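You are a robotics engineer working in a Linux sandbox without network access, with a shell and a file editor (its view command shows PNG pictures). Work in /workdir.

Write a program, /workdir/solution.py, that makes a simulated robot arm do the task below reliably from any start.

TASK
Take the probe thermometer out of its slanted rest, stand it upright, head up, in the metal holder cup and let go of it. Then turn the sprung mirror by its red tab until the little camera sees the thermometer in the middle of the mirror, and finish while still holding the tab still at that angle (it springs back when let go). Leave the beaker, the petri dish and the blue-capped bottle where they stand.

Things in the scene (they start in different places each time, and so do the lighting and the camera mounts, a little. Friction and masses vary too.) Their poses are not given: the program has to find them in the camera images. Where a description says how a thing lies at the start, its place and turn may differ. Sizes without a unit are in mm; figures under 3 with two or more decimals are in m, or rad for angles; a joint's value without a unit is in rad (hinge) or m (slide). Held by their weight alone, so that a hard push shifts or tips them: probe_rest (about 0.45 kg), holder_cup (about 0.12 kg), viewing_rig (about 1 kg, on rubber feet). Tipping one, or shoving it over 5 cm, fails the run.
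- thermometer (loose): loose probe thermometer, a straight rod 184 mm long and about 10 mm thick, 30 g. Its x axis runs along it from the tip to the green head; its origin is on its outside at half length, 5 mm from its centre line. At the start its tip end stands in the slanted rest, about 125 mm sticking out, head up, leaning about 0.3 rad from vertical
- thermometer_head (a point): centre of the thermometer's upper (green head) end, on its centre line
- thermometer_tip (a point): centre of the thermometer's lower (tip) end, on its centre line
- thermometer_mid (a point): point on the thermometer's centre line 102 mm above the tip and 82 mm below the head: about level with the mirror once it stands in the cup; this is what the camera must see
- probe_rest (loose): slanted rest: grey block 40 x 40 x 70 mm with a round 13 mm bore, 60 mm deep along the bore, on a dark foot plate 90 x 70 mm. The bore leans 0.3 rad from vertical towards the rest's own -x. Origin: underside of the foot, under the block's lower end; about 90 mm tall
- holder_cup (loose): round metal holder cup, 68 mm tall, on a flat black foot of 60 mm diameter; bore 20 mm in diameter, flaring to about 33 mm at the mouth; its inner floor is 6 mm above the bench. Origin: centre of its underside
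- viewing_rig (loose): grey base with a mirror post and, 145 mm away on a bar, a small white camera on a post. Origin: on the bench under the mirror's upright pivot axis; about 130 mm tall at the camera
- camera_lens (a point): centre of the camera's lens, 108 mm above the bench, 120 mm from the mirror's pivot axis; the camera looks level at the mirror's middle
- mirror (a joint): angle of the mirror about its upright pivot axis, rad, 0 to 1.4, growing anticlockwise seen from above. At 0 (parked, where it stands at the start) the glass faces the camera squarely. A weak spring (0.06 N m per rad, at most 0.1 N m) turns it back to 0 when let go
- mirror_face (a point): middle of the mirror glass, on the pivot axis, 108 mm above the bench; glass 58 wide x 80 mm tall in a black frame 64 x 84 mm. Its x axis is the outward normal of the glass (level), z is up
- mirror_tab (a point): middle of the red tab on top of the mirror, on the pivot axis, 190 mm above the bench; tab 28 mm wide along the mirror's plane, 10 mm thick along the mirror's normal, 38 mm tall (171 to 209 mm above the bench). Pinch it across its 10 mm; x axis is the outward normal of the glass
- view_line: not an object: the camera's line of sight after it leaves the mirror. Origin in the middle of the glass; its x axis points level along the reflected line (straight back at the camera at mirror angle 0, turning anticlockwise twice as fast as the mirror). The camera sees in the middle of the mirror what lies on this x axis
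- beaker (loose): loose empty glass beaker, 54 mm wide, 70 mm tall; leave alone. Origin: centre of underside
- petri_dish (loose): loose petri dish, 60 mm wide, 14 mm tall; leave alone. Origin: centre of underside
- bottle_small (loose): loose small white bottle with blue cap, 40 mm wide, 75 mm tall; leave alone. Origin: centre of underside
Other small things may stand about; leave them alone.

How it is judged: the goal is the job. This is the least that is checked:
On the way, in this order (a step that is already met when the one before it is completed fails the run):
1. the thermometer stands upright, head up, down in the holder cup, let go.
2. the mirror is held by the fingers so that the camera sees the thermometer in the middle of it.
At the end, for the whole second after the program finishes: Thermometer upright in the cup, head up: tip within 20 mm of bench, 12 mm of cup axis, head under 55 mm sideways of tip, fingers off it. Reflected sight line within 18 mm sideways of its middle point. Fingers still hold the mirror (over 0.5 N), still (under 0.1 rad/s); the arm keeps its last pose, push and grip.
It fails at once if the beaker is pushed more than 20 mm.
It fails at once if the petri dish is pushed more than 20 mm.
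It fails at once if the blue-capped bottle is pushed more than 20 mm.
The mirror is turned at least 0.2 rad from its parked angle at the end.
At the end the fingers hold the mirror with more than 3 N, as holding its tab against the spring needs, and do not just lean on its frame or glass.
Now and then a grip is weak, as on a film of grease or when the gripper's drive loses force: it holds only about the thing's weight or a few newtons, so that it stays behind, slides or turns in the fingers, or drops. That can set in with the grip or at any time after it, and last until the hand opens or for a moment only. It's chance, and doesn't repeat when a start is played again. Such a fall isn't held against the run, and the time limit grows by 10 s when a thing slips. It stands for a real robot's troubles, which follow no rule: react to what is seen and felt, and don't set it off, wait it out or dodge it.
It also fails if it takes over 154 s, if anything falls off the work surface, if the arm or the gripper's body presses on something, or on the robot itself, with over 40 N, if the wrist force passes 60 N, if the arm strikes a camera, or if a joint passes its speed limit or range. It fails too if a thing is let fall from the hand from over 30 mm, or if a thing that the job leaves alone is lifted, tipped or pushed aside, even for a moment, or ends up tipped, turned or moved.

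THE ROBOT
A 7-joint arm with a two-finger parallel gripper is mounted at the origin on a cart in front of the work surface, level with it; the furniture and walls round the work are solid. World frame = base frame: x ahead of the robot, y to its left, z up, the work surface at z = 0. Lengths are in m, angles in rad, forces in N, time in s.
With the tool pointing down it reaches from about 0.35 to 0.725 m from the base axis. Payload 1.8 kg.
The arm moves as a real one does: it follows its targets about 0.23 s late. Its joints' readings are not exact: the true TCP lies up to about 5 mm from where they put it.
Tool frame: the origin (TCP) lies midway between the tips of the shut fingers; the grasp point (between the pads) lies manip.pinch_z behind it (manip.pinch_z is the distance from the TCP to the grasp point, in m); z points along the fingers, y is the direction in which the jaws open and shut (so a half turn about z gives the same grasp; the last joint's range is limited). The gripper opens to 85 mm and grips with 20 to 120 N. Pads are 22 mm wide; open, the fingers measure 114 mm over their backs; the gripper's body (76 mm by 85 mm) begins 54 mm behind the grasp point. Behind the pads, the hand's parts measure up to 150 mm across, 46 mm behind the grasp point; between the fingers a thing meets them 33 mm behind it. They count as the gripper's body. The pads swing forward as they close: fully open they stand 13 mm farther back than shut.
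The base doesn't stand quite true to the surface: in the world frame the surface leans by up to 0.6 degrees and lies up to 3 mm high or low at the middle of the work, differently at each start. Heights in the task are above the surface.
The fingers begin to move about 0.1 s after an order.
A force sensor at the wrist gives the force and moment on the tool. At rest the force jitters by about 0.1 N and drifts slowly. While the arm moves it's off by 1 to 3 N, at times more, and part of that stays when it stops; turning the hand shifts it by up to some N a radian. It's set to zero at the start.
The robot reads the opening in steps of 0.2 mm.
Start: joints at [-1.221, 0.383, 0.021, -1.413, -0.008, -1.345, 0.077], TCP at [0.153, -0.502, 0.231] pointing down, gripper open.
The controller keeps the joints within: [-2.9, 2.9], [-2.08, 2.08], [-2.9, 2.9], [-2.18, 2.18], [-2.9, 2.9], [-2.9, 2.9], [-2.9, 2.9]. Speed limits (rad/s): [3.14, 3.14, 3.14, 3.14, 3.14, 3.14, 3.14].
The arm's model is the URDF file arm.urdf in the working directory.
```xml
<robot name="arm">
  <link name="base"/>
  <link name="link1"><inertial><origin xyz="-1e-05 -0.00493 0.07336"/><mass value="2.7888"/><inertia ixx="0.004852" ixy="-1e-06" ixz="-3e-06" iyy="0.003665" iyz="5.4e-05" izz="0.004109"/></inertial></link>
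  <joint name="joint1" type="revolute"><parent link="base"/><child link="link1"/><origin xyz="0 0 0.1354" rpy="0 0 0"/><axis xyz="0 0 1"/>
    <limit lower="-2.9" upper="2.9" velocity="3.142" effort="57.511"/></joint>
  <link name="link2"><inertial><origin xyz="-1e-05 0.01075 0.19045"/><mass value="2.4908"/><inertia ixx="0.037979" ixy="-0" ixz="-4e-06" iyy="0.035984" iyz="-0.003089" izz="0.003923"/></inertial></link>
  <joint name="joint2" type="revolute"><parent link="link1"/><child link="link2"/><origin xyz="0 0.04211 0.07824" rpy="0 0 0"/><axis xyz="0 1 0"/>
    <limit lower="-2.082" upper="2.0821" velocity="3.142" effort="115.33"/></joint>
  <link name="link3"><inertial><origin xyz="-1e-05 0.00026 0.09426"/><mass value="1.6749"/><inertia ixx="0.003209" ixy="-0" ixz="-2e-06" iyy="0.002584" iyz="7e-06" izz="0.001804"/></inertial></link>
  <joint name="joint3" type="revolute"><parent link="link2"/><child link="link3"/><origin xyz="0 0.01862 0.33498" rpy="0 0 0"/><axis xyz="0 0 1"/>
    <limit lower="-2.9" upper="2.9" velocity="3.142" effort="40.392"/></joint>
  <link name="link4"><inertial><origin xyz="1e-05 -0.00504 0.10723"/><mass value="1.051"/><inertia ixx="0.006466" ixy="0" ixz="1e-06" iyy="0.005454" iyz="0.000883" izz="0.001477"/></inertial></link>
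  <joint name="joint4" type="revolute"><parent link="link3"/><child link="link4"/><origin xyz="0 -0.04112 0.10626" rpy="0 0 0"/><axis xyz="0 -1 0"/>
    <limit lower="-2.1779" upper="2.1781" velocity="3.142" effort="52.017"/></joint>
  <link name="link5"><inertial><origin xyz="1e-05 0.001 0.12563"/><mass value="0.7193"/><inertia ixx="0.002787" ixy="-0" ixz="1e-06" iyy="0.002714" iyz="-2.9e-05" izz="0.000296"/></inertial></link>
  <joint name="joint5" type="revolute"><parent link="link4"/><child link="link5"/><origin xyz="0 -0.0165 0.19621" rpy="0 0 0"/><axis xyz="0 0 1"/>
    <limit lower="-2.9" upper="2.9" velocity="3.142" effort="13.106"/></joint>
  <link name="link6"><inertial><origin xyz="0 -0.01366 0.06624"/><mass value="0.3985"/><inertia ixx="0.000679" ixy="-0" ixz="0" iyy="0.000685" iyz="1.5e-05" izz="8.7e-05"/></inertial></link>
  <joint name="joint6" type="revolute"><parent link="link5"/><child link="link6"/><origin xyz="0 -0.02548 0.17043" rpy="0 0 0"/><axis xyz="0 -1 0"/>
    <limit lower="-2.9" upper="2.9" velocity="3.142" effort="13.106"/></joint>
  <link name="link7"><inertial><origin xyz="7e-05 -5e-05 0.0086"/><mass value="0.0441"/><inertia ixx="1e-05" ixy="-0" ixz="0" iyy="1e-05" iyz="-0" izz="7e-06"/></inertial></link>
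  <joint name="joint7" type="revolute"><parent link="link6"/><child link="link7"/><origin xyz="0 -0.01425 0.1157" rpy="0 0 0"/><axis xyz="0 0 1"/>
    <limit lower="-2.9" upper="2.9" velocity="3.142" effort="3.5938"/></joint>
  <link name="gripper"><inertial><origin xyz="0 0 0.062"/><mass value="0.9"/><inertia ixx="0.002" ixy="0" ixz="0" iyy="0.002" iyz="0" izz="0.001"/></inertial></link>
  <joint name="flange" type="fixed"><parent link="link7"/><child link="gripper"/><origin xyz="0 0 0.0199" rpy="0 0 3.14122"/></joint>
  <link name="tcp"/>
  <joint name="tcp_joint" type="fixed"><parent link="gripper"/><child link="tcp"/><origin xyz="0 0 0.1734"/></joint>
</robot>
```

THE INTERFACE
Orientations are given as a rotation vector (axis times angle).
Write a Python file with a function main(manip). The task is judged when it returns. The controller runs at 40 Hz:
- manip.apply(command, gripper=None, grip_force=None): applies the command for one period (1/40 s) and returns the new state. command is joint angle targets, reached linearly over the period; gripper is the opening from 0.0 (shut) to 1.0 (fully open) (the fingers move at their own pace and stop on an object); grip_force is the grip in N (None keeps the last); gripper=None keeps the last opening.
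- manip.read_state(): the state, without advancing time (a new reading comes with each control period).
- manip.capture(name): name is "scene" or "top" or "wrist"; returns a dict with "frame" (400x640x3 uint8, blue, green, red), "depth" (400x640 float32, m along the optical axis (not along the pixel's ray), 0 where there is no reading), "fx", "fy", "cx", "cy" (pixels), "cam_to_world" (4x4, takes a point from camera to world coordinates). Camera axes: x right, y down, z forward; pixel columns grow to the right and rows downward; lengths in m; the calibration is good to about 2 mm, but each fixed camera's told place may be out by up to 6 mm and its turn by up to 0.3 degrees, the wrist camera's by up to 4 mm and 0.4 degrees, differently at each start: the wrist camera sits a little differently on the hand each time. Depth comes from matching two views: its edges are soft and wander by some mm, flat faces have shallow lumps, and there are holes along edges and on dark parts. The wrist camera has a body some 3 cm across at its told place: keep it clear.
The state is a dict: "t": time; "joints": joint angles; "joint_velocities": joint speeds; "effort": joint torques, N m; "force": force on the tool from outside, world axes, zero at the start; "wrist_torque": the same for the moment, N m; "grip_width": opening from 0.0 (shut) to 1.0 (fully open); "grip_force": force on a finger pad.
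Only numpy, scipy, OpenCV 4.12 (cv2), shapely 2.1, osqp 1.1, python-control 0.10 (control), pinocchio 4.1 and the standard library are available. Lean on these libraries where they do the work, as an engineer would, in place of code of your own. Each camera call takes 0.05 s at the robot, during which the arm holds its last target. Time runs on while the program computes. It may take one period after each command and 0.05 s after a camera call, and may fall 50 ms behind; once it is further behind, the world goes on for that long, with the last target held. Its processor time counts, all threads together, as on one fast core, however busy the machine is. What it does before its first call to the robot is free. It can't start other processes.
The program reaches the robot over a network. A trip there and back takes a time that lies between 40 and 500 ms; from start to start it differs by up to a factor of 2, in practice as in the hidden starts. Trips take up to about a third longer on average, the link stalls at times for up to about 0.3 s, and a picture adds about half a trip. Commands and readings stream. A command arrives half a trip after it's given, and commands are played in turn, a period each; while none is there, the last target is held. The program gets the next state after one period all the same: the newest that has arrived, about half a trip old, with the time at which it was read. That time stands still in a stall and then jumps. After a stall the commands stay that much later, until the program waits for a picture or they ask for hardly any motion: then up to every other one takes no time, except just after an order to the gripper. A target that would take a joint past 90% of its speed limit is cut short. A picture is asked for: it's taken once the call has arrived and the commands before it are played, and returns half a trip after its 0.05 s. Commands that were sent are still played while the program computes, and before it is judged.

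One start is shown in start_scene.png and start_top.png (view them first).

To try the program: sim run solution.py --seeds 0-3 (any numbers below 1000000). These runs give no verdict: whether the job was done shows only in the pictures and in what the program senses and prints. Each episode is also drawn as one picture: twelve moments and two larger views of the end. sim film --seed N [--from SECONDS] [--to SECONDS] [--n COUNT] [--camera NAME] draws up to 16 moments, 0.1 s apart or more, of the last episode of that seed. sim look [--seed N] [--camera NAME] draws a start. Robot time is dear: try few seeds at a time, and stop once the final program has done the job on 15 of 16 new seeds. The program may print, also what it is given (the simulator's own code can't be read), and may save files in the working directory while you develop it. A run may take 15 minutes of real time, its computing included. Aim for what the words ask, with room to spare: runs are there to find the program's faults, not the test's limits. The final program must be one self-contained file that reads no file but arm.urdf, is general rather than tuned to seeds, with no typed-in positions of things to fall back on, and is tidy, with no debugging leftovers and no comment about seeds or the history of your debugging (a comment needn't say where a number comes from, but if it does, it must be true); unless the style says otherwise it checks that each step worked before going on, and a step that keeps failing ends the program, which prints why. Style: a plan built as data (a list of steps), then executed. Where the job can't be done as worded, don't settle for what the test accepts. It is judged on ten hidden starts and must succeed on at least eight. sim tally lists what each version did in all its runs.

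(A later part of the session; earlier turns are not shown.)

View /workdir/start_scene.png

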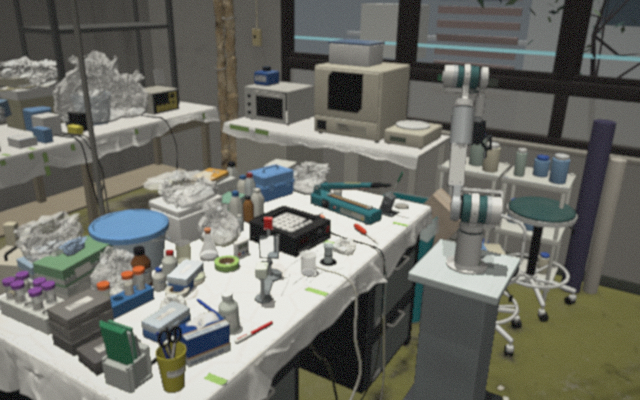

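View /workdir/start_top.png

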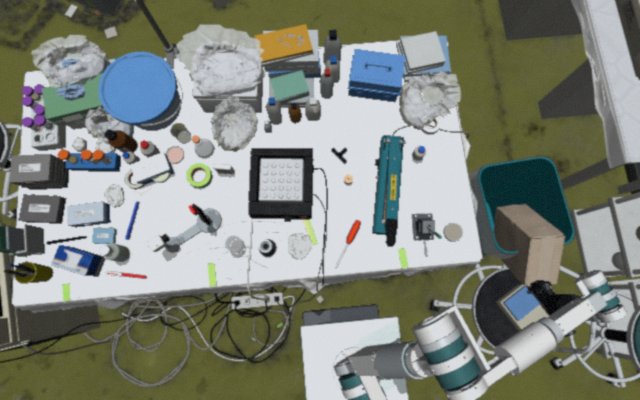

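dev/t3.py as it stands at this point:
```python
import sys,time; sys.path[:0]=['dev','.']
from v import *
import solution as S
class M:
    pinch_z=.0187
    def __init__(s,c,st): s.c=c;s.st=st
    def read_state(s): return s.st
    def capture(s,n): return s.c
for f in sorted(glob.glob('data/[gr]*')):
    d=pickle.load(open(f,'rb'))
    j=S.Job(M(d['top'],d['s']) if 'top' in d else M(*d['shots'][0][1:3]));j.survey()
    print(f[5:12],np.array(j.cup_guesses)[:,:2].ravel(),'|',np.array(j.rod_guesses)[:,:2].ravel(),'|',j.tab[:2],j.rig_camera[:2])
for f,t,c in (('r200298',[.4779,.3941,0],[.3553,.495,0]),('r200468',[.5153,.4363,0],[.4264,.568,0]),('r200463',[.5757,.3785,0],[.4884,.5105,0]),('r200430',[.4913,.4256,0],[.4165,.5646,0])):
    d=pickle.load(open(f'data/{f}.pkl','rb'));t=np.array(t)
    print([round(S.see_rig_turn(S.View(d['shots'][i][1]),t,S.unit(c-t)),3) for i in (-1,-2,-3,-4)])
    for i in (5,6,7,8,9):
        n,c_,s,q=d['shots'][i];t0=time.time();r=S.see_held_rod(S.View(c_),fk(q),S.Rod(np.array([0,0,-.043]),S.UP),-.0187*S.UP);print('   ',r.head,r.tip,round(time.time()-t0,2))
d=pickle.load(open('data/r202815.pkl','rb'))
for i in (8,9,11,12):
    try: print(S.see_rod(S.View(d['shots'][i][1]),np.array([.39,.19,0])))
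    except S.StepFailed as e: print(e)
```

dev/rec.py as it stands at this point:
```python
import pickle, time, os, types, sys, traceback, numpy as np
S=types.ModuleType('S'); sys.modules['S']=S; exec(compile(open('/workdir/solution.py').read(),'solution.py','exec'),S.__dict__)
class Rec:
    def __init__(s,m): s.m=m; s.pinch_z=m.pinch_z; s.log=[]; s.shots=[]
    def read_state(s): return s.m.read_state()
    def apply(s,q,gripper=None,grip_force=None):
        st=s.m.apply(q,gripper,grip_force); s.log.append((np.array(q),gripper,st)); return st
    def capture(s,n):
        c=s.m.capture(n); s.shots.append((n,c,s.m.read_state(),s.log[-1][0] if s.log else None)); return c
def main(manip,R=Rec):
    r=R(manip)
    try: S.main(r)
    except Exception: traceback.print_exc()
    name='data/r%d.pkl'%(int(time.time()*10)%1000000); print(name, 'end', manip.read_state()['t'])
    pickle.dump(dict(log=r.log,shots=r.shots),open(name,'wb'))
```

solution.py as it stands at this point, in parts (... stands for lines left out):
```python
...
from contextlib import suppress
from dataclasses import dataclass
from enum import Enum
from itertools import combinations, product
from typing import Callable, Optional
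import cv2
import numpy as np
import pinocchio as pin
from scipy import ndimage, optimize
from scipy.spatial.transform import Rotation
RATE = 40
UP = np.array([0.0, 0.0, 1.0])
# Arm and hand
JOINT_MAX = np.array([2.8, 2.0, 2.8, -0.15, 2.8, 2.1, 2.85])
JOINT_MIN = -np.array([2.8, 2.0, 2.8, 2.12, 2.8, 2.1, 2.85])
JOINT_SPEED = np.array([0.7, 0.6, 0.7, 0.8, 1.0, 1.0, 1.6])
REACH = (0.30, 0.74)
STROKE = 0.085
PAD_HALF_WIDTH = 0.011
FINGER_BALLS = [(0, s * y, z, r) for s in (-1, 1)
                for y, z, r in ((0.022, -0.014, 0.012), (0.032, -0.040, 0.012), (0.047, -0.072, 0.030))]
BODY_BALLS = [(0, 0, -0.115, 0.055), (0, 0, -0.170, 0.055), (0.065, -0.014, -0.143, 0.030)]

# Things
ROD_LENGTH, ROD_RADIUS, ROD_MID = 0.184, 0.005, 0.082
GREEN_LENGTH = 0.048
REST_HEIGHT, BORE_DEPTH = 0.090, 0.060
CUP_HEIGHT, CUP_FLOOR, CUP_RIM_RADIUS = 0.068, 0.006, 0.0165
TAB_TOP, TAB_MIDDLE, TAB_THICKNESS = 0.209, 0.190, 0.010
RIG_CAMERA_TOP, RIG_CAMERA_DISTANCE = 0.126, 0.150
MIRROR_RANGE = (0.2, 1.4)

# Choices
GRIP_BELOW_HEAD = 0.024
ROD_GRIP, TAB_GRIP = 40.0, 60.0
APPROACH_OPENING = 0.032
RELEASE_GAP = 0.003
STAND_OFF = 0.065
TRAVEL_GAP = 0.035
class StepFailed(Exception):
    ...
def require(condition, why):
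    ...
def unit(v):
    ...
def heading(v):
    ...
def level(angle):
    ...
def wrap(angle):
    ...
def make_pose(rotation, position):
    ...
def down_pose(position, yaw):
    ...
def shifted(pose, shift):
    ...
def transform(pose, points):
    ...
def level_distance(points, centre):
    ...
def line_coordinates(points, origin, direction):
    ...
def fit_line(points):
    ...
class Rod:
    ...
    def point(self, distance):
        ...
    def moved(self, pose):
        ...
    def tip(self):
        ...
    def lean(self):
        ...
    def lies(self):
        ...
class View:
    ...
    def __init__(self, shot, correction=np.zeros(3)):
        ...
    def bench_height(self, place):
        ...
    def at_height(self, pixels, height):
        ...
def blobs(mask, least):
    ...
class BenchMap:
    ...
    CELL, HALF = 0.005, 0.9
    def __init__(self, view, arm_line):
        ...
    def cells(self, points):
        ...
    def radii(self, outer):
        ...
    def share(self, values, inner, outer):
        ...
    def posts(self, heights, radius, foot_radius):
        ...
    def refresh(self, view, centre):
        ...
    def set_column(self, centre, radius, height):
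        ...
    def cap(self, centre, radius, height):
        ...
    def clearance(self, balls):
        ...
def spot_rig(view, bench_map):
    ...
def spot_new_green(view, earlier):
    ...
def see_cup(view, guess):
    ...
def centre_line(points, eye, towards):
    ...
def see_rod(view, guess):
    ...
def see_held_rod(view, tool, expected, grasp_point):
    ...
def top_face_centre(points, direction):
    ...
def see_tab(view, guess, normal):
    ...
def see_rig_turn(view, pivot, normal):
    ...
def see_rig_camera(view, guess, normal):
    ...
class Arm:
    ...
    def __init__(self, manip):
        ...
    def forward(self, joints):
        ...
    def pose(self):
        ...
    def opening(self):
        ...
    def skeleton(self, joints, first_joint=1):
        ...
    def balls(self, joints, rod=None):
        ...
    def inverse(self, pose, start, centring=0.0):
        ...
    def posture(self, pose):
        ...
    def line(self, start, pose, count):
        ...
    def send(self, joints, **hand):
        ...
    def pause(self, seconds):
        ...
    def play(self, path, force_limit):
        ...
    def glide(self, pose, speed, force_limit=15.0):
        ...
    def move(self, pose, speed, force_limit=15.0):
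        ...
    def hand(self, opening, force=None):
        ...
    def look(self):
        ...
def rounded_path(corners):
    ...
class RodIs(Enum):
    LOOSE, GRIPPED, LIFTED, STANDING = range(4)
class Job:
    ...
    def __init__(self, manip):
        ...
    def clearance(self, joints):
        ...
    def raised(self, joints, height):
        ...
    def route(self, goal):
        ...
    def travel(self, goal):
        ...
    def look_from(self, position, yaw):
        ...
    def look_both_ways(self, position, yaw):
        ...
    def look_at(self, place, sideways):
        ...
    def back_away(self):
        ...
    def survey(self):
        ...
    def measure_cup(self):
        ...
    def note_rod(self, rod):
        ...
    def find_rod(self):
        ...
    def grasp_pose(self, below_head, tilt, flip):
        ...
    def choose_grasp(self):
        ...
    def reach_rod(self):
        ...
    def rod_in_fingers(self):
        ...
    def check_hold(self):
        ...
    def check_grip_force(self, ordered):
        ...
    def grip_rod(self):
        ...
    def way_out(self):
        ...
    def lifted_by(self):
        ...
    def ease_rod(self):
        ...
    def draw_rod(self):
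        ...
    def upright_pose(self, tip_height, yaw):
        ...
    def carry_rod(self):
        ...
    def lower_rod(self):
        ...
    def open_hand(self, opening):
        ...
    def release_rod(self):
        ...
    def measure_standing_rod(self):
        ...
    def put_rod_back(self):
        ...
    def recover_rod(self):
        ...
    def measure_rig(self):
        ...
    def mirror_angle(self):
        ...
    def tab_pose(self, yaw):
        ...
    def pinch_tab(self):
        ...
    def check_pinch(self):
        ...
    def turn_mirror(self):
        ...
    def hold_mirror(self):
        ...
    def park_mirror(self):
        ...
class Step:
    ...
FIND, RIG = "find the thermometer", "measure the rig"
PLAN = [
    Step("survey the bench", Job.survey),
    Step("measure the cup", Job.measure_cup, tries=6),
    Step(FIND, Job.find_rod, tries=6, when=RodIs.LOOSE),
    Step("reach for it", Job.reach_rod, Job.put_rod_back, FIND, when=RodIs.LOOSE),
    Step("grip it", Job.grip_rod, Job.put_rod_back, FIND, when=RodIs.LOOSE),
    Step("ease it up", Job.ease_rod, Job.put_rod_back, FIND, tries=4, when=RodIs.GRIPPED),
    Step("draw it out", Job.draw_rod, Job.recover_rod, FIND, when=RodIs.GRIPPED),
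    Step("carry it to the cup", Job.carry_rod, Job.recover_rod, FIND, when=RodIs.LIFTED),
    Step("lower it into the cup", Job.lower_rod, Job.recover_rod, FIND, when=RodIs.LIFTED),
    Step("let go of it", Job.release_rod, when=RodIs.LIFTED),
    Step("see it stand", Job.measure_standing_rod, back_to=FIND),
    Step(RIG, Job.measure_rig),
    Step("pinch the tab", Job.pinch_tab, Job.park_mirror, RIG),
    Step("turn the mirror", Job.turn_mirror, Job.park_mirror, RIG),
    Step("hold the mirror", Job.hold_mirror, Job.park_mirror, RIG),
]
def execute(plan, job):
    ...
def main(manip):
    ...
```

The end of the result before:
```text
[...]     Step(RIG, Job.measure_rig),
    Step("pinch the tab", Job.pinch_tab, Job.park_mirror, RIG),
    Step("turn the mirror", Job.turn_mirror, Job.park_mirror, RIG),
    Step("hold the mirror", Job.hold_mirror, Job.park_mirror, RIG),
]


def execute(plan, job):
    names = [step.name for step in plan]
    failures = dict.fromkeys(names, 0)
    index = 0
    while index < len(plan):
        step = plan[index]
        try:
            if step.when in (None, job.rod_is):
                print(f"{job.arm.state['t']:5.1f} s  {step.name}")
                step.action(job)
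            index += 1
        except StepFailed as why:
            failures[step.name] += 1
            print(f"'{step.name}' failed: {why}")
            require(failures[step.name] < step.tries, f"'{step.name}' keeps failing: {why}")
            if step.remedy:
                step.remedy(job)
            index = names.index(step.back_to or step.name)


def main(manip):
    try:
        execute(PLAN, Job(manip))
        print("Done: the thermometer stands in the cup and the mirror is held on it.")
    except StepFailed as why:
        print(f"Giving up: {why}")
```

```bash
cd /workdir; sed -i 's/RIG_CAMERA_DISTANCE = 0.126, 0.150/RIG_CAMERA_DISTANCE = 0.126, 0.157/' solution.py
python3 - <<'E'
exec(open('dev/ed.py').read())
rep('''FINGER_BALLS = [''','''# Balls (x, y, z, radius) in the tool's frame that cover the partly open fingers, the body and the camera
FINGER_BALLS = [''')
rep("RIG_CAMERA_TOP, RIG_CAMERA_DISTANCE = 0.126, 0.157","RIG_CAMERA_TOP, RIG_CAMERA_DISTANCE = 0.126, 0.157      # middle of the housing's top: height, distance from the pivot")
rep("GREEN_LENGTH = 0.048","GREEN_LENGTH = 0.048                                    # of the thermometer's head")
rep("ROD_LENGTH, ROD_RADIUS, ROD_MID = 0.184, 0.005, 0.082","ROD_LENGTH, ROD_RADIUS, ROD_MID = 0.184, 0.005, 0.082   # the thermometer; ROD_MID is counted from the head")
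save()
E
python3 -m pyflakes solution.py 2>&1 | head; awk 'length>120' solution.py; OMP_NUM_THREADS=1 python3 dev/t3.py 2>&1 | grep -c "|"; ls data/[gr]* | wc -l; sim run solution.py --seeds 100-107 > data/f1.txt; grep -E "^seed|peaks|fail|Giving|Done|Trace|Error|mirror held" data/f1.txt | cut -c1-150
```

```text
29
29
seed 100: ran (58.92 s, 0.38 s of it while the program computed)
  peaks (forces smoothed over 0.04 s; joint_speed as a share of its limit): {'wrist_N': 5.72, 'joint_speed': 0.52}
             mirror held at 0.552 rad with 60 N
    Done: the thermometer stands in the cup and the mirror is held on it.
seed 101: ran (63.63 s, 0.51 s of it while the program computed)
  peaks (forces smoothed over 0.04 s; joint_speed as a share of its limit): {'wrist_N': 8.08, 'joint_speed': 0.52}
             mirror held at 0.744 rad with 61 N
    Done: the thermometer stands in the cup and the mirror is held on it.
seed 102: ran (79.45 s, 0.38 s of it while the program computed)
  peaks (forces smoothed over 0.04 s; joint_speed as a share of its limit): {'wrist_N': 8.84, 'joint_speed': 0.52}
    'see it stand' failed: the thermometer is not in view
             mirror held at 0.861 rad with 61 N
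    Done: the thermometer stands in the cup and the mirror is held on it.
seed 103: ran (64.73 s, 0.53 s of it while the program computed)
  peaks (forces smoothed over 0.04 s; joint_speed as a share of its limit): {'wrist_N': 8.37, 'joint_speed': 0.52}
             mirror held at 0.639 rad with 61 N
    Done: the thermometer stands in the cup and the mirror is held on it.
seed 104: ran (60.93 s, 0.31 s of it while the program computed)
  peaks (forces smoothed over 0.04 s; joint_speed as a share of its limit): {'wrist_N': 9.18, 'joint_speed': 0.52}
             mirror held at 0.876 rad with 61 N
    Done: the thermometer stands in the cup and the mirror is held on it.
seed 105: ran (70.22 s, 0.29 s of it while the program computed)
  peaks (forces smoothed over 0.04 s; joint_speed as a share of its limit): {'wrist_N': 8.72, 'joint_speed': 0.52}
             mirror held at 0.690 rad with 61 N
    Done: the thermometer stands in the cup and the mirror is held on it.
seed 106: ran (65.97 s, 0.5 s of it while the program computed)
  peaks (forces smoothed over 0.04 s; joint_speed as a share of its limit): {'wrist_N': 32.02, 'joint_speed': 0.52}
             mirror held at 0.878 rad with 61 N
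    Done: the thermometer stands in the cup and the mirror is held on it.
seed 107: ran (66.15 s, 0.44 s of it while the program computed)
  peaks (forces smoothed over 0.04 s; joint_speed as a share of its limit): {'wrist_N': 8.9, 'joint_speed': 0.52}
             mirror held at 1.131 rad with 61 N
    Done: the thermometer stands in the cup and the mirror is held on it.
seed 100 drawn, picture: /workdir/pics/film_39_100.png
seed 101 drawn, picture: /workdir/pics/film_39_101.png
seed 102 drawn, picture: /workdir/pics/film_39_102.png
seed 103 drawn, picture: /workdir/pics/film_39_103.png
seed 104 drawn, picture: /workdir/pics/film_39_104.png
seed 105 drawn, picture: /workdir/pics/film_39_105.png
seed 106 drawn, picture: /workdir/pics/film_39_106.png
seed 107 drawn, picture: /workdir/pics/film_39_107.png
```

```bash
cd /workdir; grep -A26 "^seed 106: ran" data/f1.txt | cut -c1-120; sim run dev/rec.py --seeds 106 | grep -E "peaks|fail|data/" & sim run dev/rec.py --seeds 102 | grep -E "peaks|fail|data/|head"; wait
```

```text
seed 106: ran (65.97 s, 0.5 s of it while the program computed)
  peaks (forces smoothed over 0.04 s; joint_speed as a share of its limit): {'wrist_N': 32.02, 'joint_speed': 0.52}
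  printed:
      0.0 s  survey the bench
      0.0 s  measure the cup
             cup at [0.419 0.247 0.005]
      9.0 s  find the thermometer
             thermometer head at [ 0.582 -0.292  0.192], leaning 0.38 rad
     15.1 s  reach for it
             thermometer head at [ 0.578 -0.29   0.2  ], leaning 0.37 rad
     22.0 s  grip it
     23.0 s  ease it up
     25.0 s  draw it out
     27.0 s  carry it to the cup
     31.3 s  lower it into the cup
     37.6 s  let go of it
     40.5 s  see it stand
             thermometer head at [0.429 0.28  0.189], leaning 0.22 rad
     45.0 s  measure the rig
     52.2 s  pinch the tab
     59.1 s  turn the mirror
     63.4 s  hold the mirror
             mirror held at 0.878 rad with 61 N
    Done: the thermometer stands in the cup and the mirror is held on it.
seed 107: ran (66.15 s, 0.44 s of it while the program computed)
  peaks (forces smoothed over 0.04 s; joint_speed as a share of its limit): {'wrist_N': 8.9, 'joint_speed': 0.52}
  printed:
  peaks (forces smoothed over 0.04 s; joint_speed as a share of its limit): {'wrist_N': 8.23, 'joint_speed': 0.52}
    data/r224800.pkl end 64.2083
  peaks (forces smoothed over 0.04 s; joint_speed as a share of its limit): {'wrist_N': 8.82, 'joint_speed': 0.52}
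             thermometer head at [ 0.512 -0.273  0.192], leaning 0.36 rad
             thermometer head at [ 0.513 -0.272  0.193], leaning 0.37 rad
             thermometer head at [0.45  0.379 0.183], leaning 0.23 rad
    data/r224828.pkl end 68.1667
```

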